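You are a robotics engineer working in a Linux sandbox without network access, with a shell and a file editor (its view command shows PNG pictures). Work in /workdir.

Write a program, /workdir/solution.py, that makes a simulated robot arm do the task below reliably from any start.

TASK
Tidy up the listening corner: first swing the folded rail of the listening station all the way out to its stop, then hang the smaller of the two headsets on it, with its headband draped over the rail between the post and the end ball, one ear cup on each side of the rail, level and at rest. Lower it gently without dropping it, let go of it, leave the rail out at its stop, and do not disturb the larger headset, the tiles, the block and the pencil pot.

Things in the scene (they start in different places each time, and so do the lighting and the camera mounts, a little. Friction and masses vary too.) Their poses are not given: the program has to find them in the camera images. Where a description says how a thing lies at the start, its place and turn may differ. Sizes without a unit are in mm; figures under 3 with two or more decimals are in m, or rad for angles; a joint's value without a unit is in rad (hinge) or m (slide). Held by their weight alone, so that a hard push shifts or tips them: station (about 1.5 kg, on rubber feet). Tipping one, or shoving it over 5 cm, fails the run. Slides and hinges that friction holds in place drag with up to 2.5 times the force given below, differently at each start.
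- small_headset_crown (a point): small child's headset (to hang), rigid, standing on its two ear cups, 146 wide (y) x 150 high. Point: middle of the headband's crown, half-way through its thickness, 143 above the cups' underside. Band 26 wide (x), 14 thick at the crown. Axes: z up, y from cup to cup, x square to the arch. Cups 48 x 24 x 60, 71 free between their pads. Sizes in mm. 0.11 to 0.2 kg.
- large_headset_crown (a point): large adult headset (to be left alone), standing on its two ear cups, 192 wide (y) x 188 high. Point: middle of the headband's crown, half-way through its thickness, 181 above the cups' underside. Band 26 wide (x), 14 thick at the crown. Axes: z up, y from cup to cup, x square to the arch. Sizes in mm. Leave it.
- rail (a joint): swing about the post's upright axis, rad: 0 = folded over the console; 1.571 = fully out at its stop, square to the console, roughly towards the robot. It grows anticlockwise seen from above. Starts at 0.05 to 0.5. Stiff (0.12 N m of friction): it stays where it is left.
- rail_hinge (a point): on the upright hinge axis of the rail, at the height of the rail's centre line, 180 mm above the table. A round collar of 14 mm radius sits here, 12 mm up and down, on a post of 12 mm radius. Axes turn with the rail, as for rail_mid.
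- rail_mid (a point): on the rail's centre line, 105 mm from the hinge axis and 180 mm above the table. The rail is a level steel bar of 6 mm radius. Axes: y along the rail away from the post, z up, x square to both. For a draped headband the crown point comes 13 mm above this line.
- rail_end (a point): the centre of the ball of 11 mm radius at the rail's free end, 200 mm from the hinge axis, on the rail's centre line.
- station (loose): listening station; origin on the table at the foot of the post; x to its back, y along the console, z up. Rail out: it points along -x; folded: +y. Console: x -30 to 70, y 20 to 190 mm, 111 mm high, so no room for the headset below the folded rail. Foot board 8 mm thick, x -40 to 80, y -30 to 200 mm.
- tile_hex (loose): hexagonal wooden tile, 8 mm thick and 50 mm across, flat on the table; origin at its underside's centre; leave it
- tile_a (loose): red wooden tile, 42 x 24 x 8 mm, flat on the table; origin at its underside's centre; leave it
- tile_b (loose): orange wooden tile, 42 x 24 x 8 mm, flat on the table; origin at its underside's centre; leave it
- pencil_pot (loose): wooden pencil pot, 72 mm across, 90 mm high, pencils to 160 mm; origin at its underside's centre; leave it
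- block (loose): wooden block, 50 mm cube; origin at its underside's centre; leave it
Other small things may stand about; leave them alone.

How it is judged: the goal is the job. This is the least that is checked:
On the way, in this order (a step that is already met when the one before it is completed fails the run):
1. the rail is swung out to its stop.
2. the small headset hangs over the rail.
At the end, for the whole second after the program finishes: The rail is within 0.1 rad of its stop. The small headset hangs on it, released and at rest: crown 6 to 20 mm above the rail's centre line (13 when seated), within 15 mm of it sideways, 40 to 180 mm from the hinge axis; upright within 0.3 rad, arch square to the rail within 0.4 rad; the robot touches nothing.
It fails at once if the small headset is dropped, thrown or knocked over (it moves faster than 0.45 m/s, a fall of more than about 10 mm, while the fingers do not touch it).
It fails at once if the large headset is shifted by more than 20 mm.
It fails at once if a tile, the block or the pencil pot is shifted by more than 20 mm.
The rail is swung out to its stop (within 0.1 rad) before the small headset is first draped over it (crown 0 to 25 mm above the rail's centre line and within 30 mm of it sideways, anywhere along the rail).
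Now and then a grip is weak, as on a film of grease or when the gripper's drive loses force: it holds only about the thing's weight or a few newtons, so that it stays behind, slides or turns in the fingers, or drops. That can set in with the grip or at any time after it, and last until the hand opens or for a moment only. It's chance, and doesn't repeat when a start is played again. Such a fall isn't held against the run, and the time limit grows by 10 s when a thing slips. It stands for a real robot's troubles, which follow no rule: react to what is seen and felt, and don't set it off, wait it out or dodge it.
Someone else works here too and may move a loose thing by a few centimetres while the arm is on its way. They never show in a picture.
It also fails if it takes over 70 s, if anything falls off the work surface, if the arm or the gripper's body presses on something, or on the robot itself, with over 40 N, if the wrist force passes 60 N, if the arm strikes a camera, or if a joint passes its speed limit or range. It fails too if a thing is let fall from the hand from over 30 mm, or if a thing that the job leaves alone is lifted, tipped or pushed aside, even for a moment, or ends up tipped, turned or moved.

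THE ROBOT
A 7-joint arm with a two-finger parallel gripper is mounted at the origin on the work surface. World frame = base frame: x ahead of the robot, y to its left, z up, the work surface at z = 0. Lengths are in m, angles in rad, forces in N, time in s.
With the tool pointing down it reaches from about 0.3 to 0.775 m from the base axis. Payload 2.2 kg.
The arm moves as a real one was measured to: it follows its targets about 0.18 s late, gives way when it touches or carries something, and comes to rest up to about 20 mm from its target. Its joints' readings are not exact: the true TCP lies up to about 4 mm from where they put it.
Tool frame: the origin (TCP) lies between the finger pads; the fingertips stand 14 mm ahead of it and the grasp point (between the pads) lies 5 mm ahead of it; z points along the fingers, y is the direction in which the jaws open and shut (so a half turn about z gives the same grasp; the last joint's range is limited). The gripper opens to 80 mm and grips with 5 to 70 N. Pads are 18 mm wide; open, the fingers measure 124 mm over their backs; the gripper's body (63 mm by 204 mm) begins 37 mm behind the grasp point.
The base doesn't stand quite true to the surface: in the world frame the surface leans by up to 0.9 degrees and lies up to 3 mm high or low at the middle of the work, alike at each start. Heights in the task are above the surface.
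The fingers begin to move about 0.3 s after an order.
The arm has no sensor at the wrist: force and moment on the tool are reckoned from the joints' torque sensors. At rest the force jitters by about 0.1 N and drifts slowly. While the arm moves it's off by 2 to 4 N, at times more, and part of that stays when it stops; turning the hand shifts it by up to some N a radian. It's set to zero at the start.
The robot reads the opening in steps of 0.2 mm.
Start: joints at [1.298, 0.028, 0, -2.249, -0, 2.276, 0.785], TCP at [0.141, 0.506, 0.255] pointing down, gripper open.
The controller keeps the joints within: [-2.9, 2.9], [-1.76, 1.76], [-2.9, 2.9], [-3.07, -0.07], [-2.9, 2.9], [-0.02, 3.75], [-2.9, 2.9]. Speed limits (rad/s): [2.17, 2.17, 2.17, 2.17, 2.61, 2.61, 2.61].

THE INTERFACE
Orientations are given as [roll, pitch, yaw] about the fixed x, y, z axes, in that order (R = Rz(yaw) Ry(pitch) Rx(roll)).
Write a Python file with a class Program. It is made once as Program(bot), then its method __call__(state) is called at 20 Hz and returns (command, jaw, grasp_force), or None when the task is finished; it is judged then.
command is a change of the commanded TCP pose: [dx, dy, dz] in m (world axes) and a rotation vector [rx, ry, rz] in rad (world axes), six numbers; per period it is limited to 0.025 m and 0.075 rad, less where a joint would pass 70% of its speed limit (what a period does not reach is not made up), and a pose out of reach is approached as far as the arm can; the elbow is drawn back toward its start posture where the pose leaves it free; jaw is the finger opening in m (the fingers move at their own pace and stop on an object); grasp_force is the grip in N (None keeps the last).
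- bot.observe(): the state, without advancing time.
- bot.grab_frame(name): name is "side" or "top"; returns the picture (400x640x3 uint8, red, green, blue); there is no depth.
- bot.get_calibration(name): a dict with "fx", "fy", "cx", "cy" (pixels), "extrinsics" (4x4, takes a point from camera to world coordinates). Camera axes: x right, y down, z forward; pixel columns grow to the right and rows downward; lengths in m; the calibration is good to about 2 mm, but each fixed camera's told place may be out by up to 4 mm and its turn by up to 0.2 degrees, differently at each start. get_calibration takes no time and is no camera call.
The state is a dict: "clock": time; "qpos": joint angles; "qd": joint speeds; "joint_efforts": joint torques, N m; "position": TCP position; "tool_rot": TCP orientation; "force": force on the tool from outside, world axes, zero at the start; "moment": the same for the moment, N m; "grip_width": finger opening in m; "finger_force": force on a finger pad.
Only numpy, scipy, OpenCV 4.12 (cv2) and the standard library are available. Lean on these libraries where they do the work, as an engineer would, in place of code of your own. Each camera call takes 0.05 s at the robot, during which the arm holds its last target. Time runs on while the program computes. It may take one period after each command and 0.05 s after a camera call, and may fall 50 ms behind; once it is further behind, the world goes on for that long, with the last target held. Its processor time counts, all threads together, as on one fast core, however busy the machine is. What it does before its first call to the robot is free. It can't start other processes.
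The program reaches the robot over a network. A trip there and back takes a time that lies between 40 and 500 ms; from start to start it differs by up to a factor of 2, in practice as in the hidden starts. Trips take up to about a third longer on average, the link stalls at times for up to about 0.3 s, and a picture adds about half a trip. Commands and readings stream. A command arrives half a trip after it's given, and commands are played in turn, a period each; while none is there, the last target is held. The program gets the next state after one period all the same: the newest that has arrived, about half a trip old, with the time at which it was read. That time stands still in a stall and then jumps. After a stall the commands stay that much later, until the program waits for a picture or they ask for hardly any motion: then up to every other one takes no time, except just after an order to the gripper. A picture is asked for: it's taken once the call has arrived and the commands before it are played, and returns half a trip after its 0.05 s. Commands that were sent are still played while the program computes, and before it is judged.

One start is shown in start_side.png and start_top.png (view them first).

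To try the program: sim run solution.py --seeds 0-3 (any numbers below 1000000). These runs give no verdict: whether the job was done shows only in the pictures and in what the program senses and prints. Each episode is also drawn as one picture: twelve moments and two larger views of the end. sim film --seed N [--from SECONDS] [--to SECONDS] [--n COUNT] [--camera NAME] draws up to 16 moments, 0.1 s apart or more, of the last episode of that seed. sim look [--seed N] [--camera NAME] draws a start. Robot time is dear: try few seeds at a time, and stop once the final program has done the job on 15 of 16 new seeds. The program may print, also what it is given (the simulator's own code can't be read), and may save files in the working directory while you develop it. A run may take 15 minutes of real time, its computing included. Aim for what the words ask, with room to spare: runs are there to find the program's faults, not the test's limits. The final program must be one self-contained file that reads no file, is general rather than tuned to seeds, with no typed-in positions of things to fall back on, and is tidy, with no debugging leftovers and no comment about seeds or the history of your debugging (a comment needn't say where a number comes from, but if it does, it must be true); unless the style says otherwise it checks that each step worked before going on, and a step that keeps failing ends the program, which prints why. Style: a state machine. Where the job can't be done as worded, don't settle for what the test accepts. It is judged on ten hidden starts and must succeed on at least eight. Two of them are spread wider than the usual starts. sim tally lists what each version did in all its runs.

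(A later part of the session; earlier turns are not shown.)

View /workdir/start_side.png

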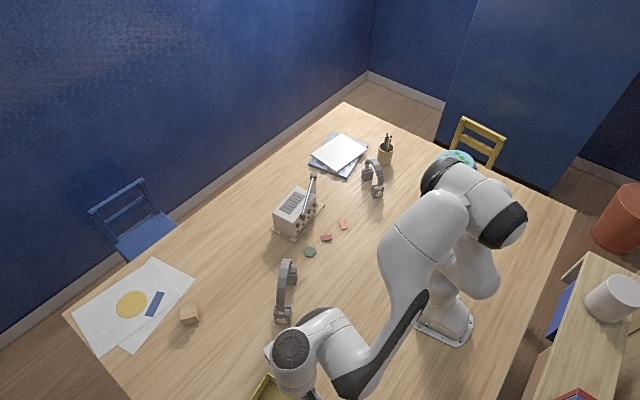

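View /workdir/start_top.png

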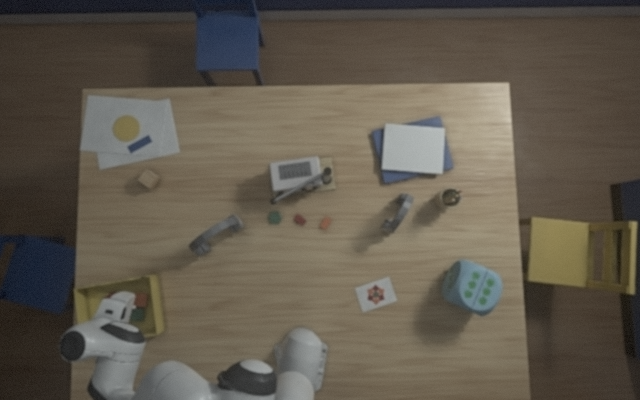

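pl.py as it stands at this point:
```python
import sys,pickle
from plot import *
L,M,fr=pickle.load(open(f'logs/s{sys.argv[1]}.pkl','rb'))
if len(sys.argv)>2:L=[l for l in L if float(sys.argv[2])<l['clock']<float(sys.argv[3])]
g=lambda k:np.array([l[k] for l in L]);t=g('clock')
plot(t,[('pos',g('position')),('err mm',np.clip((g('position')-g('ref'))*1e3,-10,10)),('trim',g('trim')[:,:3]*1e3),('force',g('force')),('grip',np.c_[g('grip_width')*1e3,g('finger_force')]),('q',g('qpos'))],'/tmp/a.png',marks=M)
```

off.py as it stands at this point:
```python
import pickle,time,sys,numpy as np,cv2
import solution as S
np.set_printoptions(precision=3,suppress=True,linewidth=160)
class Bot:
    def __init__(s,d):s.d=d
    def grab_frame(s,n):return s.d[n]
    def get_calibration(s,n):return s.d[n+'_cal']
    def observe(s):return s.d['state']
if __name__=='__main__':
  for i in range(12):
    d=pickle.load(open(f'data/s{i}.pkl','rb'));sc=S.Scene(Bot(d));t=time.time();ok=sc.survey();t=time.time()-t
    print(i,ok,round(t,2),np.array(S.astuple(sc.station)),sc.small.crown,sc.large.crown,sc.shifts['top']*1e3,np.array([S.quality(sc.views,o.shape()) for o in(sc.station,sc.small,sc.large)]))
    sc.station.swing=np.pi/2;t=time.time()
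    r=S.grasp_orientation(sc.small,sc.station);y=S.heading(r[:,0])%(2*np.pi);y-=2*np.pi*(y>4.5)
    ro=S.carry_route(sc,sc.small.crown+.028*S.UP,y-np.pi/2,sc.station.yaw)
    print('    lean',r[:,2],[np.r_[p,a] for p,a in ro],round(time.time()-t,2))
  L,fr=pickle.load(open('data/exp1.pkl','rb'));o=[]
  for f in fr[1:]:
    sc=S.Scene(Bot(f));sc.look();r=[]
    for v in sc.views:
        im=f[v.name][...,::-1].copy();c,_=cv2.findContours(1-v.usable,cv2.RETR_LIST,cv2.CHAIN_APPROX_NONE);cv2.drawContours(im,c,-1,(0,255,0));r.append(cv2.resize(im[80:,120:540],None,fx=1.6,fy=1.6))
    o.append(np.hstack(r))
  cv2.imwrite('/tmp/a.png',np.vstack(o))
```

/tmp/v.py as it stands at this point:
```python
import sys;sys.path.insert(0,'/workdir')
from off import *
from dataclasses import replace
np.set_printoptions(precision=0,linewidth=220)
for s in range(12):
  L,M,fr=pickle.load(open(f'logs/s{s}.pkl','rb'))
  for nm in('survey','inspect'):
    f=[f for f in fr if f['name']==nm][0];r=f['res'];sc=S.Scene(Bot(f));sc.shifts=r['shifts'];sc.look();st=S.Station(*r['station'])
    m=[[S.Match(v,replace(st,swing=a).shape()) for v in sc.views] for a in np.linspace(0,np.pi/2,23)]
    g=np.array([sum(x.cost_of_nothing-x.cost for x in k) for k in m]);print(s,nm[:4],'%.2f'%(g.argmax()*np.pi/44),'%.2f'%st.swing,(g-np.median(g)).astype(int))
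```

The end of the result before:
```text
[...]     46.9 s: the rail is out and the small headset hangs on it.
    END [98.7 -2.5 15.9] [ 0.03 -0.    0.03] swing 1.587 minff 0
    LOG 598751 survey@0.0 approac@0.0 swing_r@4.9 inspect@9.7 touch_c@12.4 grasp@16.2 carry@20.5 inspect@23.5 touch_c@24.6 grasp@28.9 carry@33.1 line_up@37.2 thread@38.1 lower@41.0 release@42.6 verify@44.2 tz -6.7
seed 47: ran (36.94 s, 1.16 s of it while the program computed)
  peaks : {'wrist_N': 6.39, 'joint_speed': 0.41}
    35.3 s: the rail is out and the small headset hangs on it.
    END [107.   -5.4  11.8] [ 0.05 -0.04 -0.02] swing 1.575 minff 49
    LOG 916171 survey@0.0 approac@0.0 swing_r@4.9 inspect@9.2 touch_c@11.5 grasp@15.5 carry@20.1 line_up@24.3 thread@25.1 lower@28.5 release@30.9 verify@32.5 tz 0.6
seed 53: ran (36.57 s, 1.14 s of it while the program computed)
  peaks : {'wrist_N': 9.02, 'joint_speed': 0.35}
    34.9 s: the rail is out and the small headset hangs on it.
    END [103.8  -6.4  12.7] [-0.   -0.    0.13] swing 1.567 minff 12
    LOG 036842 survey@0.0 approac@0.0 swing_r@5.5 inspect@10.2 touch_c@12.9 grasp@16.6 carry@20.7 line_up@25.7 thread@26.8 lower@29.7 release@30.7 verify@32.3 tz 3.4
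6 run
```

```bash
cd /workdir; OMP_NUM_THREADS=1 python3 bias.py 17 21 28 45 47 53; python3 pl.py 53 20 34; cp /tmp/a.png /tmp/b.png;  python3 pl.py 45 14 45; cp /tmp/a.png /tmp/c.png; python3 ov.py last 17 21 28 45 47 53
```

View /tmp/a.png

View /tmp/b.png

View /tmp/c.png

```text
17 truth both/top/side [-4.5 -9.4 -1.0] err kin,cur,side,xy,zfree,tight [3.5 4.0 5.9 3.6 2.6 3.4] [0.06, 0.75] seat z 1.4 tz -0.7 [ 3.2 -2.7  0.0]
21 truth both/top/side [4.2 4.0 3.8] err kin,cur,side,xy,zfree,tight [-1.3 -3.1 -0.5 -3.3 -2.4 -3.1] [0.26, 0.56] seat z -2.0 tz 4.4 [-4.8 -3.2  0.0]
28 truth both/top/side [ 0.6  6.3 -0.2] err kin,cur,side,xy,zfree,tight [-0.5  1.0  2.6  0.7  0.6  0.5] [0.28, 0.55] seat z -1.4 tz 2.9 [0.4 0.6 0.0]
45 truth both/top/side [-2.6  7.0 -3.6] err kin,cur,side,xy,zfree,tight [-1.5  2.8  7.7  3.2  0.5  2.3] [0.26, 0.74] seat z 12.5 tz -6.7 [1.0 3.3 0.0]
47 truth both/top/side [-5.3 -2.7 -6.6] err kin,cur,side,xy,zfree,tight [4.2 4.9 6.6 5.0 4.6 4.8] [0.28, 0.62] seat z 0.7 tz 0.6 [-2.0 -1.4  0.0]
53 truth both/top/side [-2.1 -2.6  2.3] err kin,cur,side,xy,zfree,tight [0.2 2.3 2.1 2.3 1.9 0.9] [0.02, 0.45] seat z 20.6 tz 3.4 [2.0 0.6 0.0]
```

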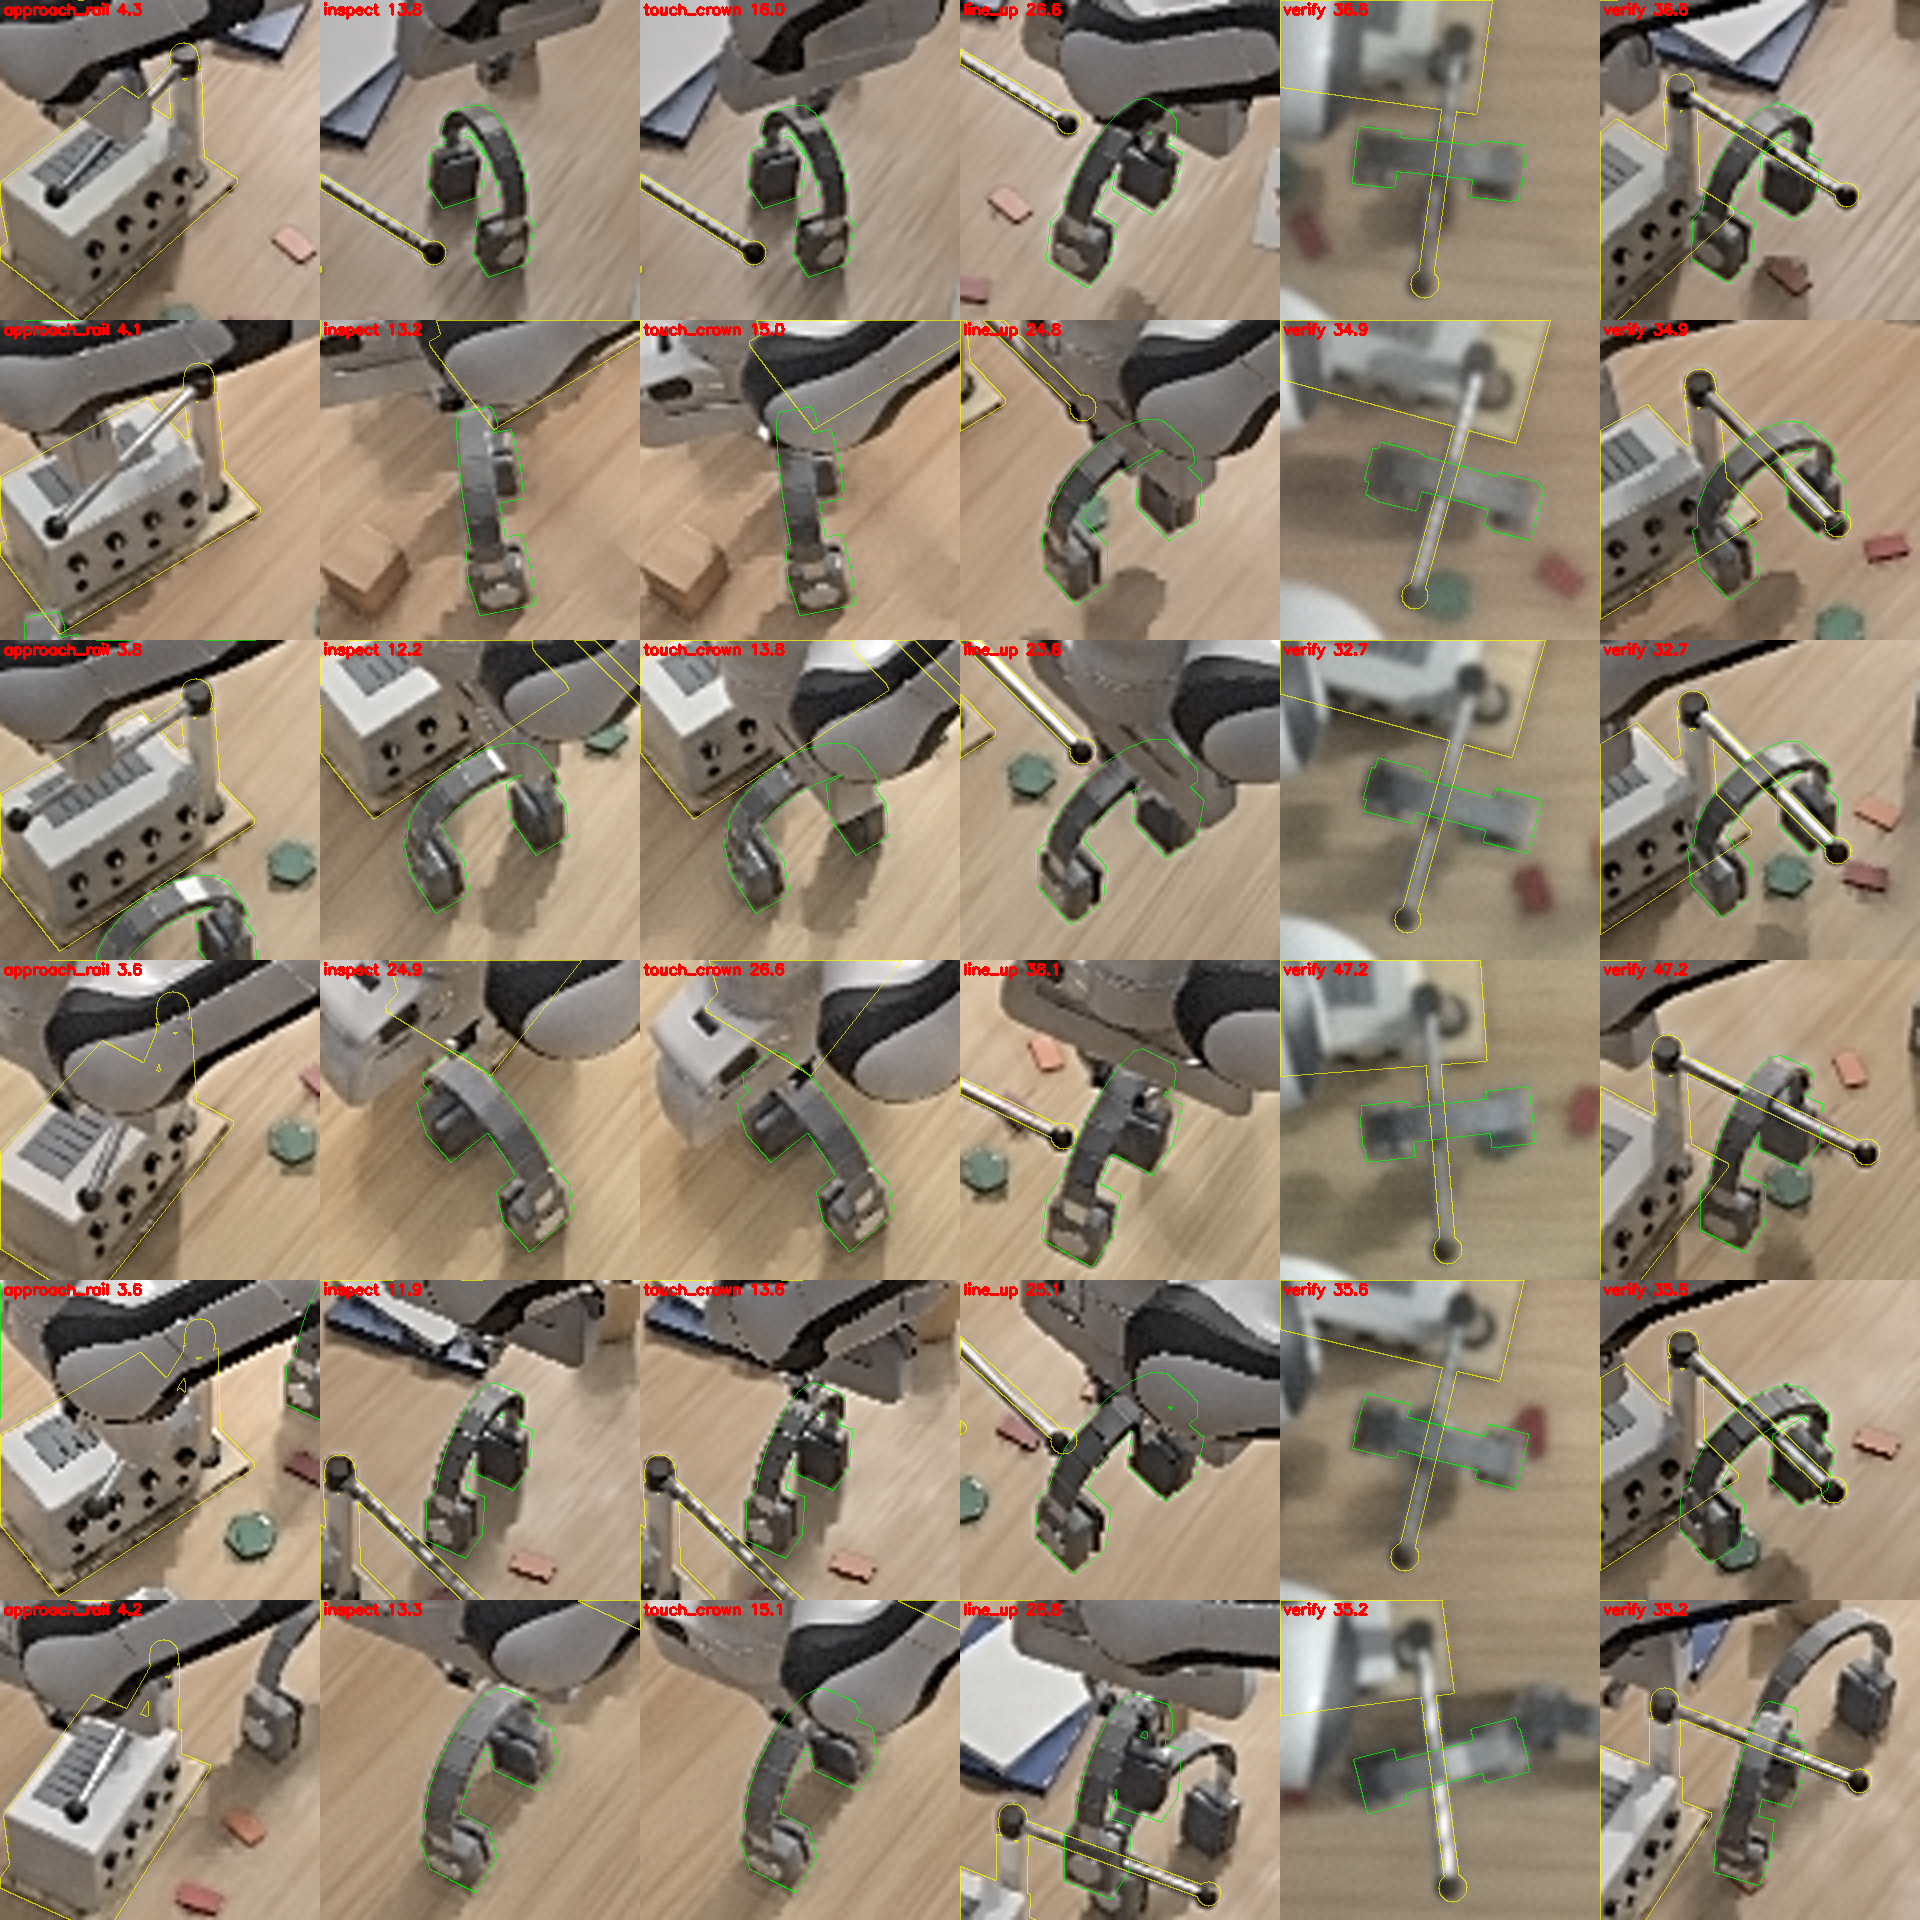

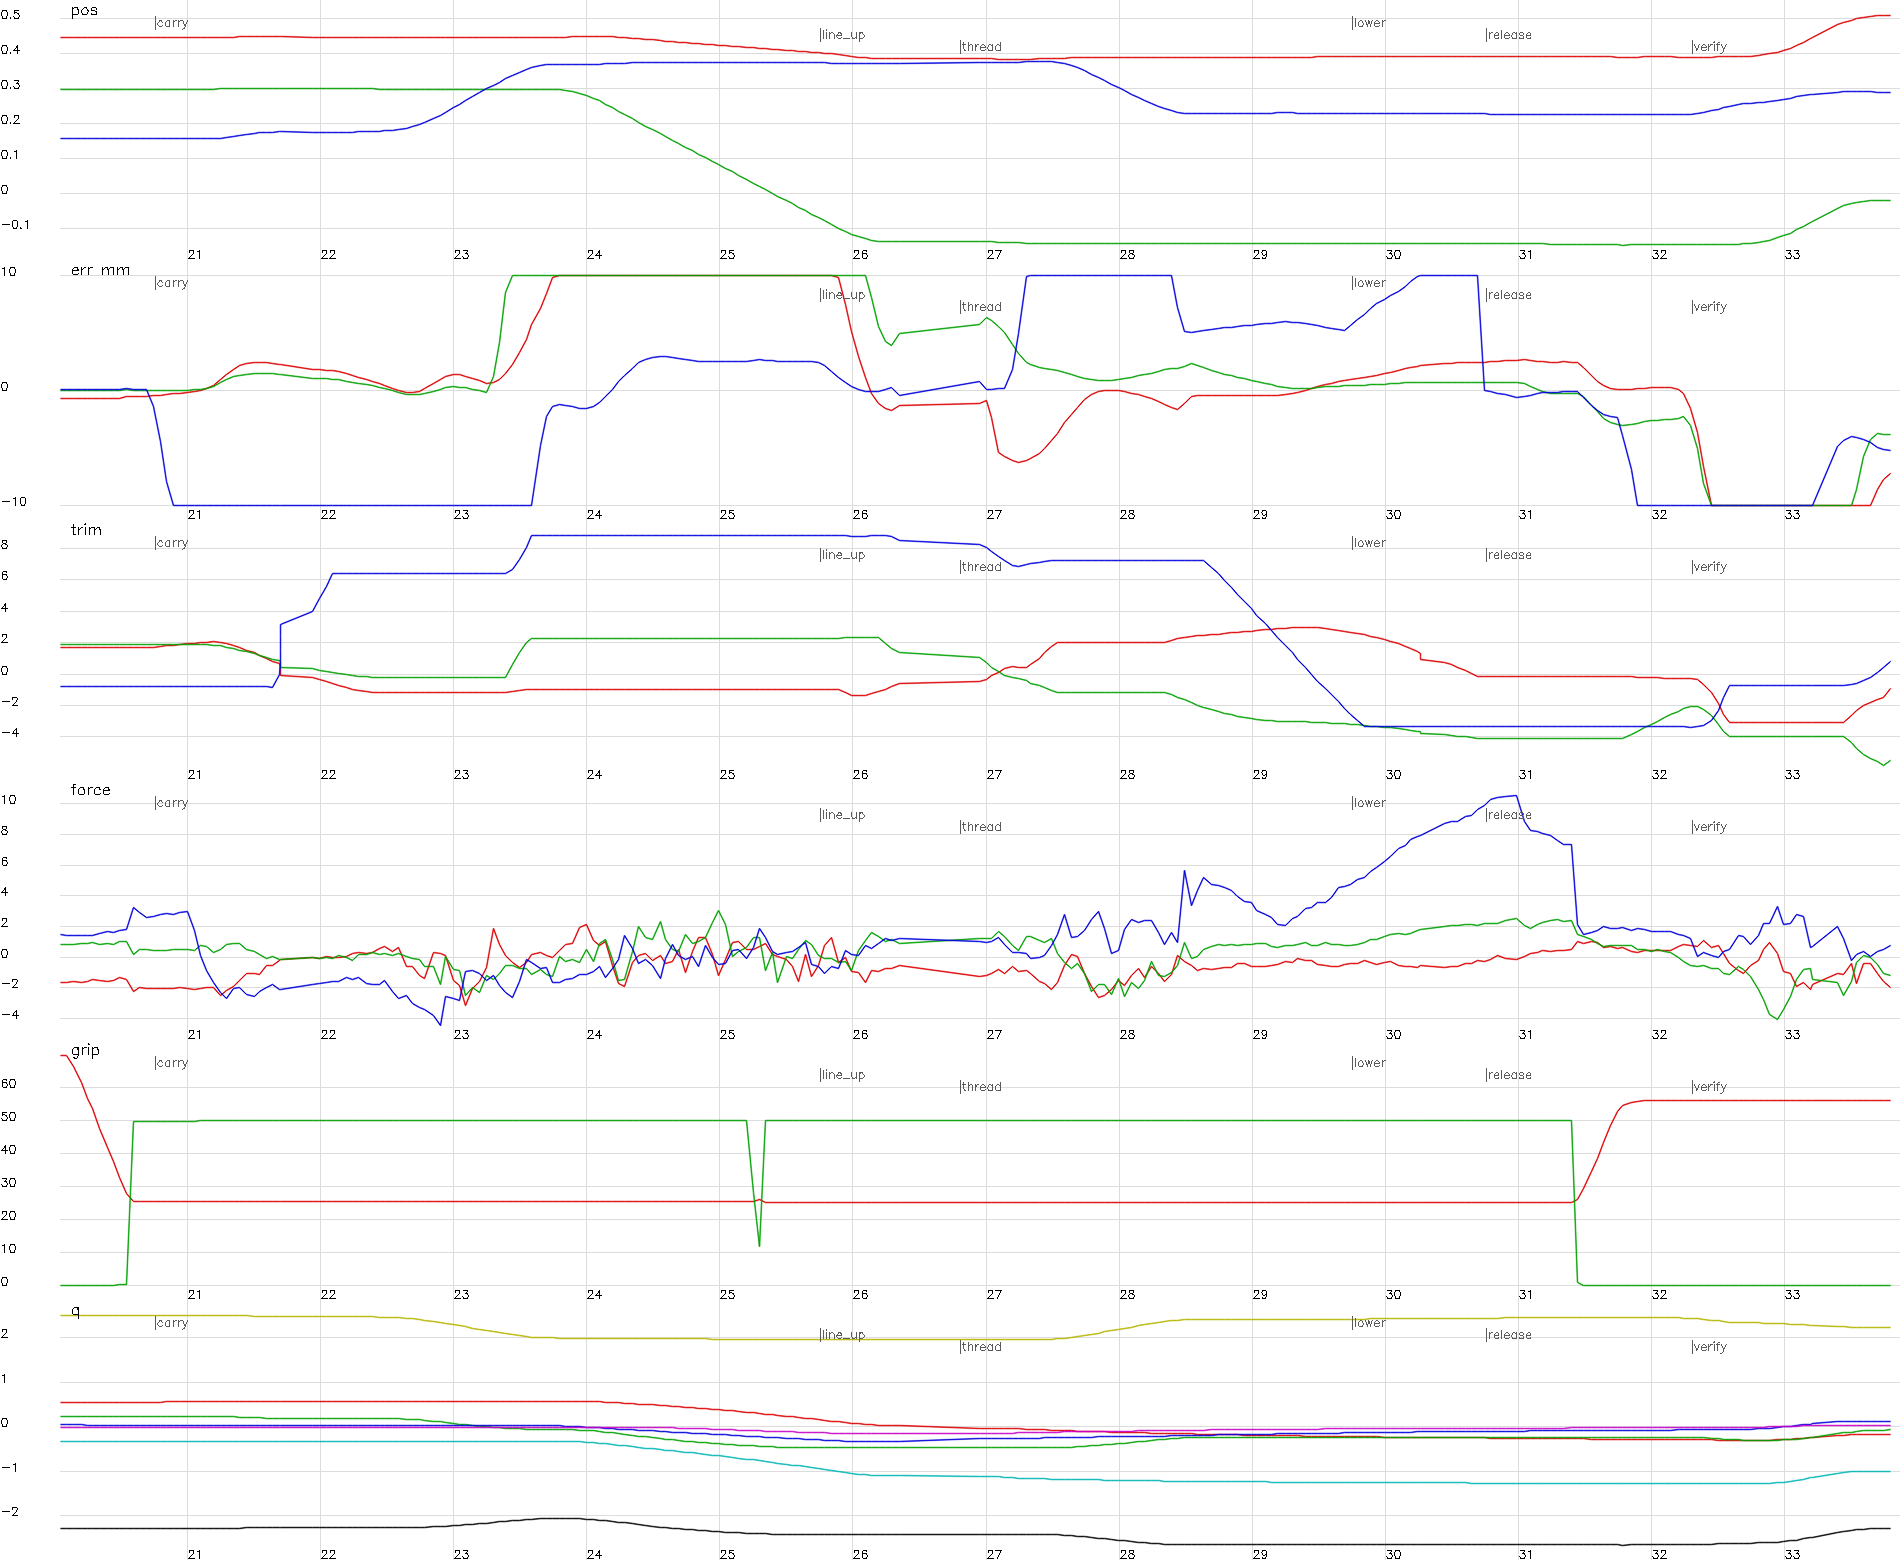

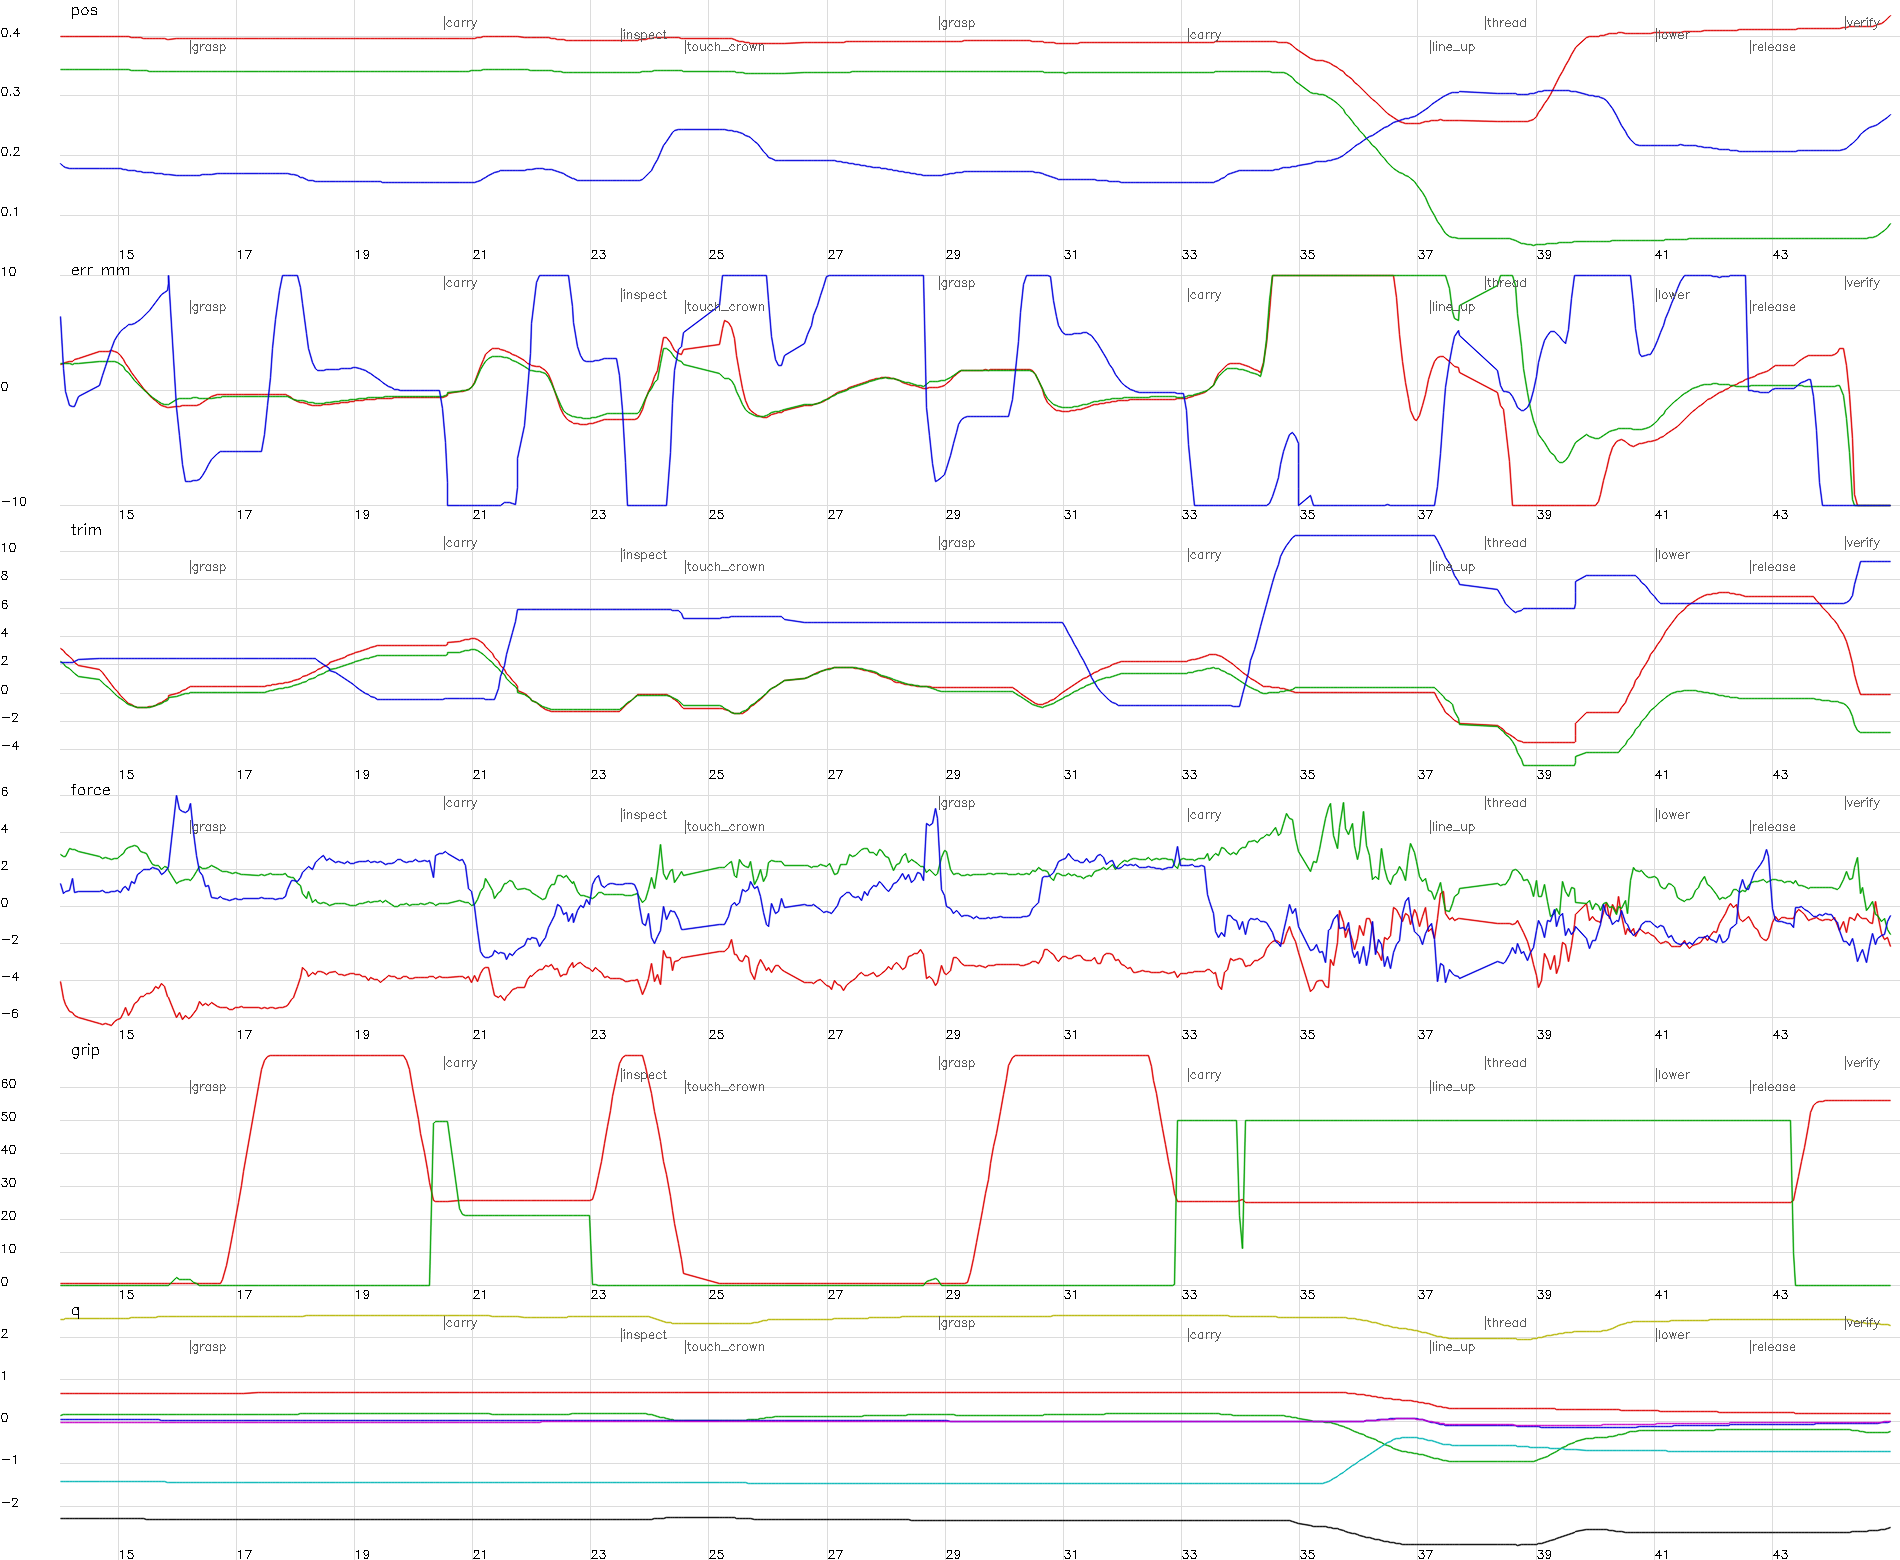

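```bash
cd /workdir; cat > /tmp/v.py <<'E'
import sys;sys.path.insert(0,'/workdir')
from off import *
from scipy.spatial import cKDTree
np.set_printoptions(precision=0)
for s in (53,11,10):
  L,M,fr=pickle.load(open(f'logs/s{s}.pkl','rb'))
  for f in fr:
    if 'res' in f and f['name'] in('survey','inspect'):print(f['name'],f['res']['large'][0]*1e3,round(S.heading(f['res']['large'][1][:,0]),2),np.array(f['res']['station'])*1e3)
  r=[f for f in fr if f['name']=='line_up'][0]['res'];st=S.Station(*r['station']);lg=S.Headset(S.LARGE,*r['large']);print(st.rail_offsets(lg.crown)*1e3)
  T=cKDTree(lg.shape().cloud(8));B=cKDTree(st.body().cloud(25));o=S.SMALL.cloud(6)
  for k in(-.2,0,.2):
    print(k,[np.array([min(t.query(o@(st.rail_axes()@S.rot_z(k)).T+st.rail_point(a)+[0,0,.013+z])[0].min() for z in(0,.02,.04,.08)) for a in np.arange(.06,.171,.015)])*1e3 for t in(T,B)])
L,M,fr=pickle.load(open('logs/s53.pkl','rb'))
cv2.imwrite('/tmp/a.png',np.hstack([cv2.resize(np.clip(f['top'][150:270,270:430,::-1]*1.5,0,255).astype(np.uint8),None,fx=5,fy=5,interpolation=cv2.INTER_CUBIC) for f in(fr[0],fr[-1])]))
E
python3 /tmp/v.py
```

View /tmp/a.png

```text
survey [ 407. -300.  181.] 2.94 [ 489. -127.  121.   78.]
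inspect [ 407. -300.  181.] 2.94 [ 490. -128.  121. 1585.]
[ 107. -158.    1.]
-0.2 [array([ 6.,  2.,  2.,  2.,  7., 21., 35., 49.]), array([ 1.,  9., 23., 38., 53., 67., 82., 97.])]
0 [array([ 4.,  3.,  2.,  4.,  3.,  9., 23., 37.]), array([  4.,  18.,  33.,  48.,  63.,  78.,  93., 108.])]
0.2 [array([ 6.,  2.,  2.,  2.,  2.,  5., 12., 26.]), array([ 12.,  26.,  41.,  54.,  64.,  76.,  89., 102.])]
survey [ 384. -313.  181.] 2.91 [ 552. -155. -300.  123.]
inspect [ 384. -312.  181.] 2.91 [ 557. -157. -286. 1583.]
inspect [ 384. -312.  181.] 2.91 [ 557. -157. -288. 1586.]
[ 127. -195.    1.]
-0.2 [array([43., 40., 37., 34., 33., 34., 34., 35.]), array([ 1.,  9., 23., 38., 53., 67., 82., 97.])]
0 [array([41., 36., 36., 36., 36., 36., 37., 37.]), array([  4.,  18.,  33.,  48.,  63.,  78.,  93., 108.])]
0.2 [array([47., 38., 33., 33., 34., 34., 35., 37.]), array([ 12.,  26.,  41.,  54.,  64.,  76.,  89., 102.])]
survey [ 432. -240.  181.] 0.14 [ 636.  -81. -243.  296.]
inspect [ 432. -240.  181.] 0.14 [ 638.  -85. -210. 1576.]
inspect [ 432. -240.  181.] 0.14 [ 637.  -85. -214. 1581.]
[ 174. -189.    1.]
-0.2 [array([86., 73., 60., 48., 39., 34., 31., 28.]), array([ 1.,  9., 24., 38., 53., 68., 82., 97.])]
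0 [array([97., 83., 69., 55., 43., 33., 28., 28.]), array([  5.,  19.,  34.,  49.,  64.,  79.,  94., 109.])]
0.2 [array([110.,  95.,  81.,  67.,  53.,  40.,  30.,  24.]), array([ 13.,  27.,  42.,  54.,  64.,  76.,  89., 102.])]
```

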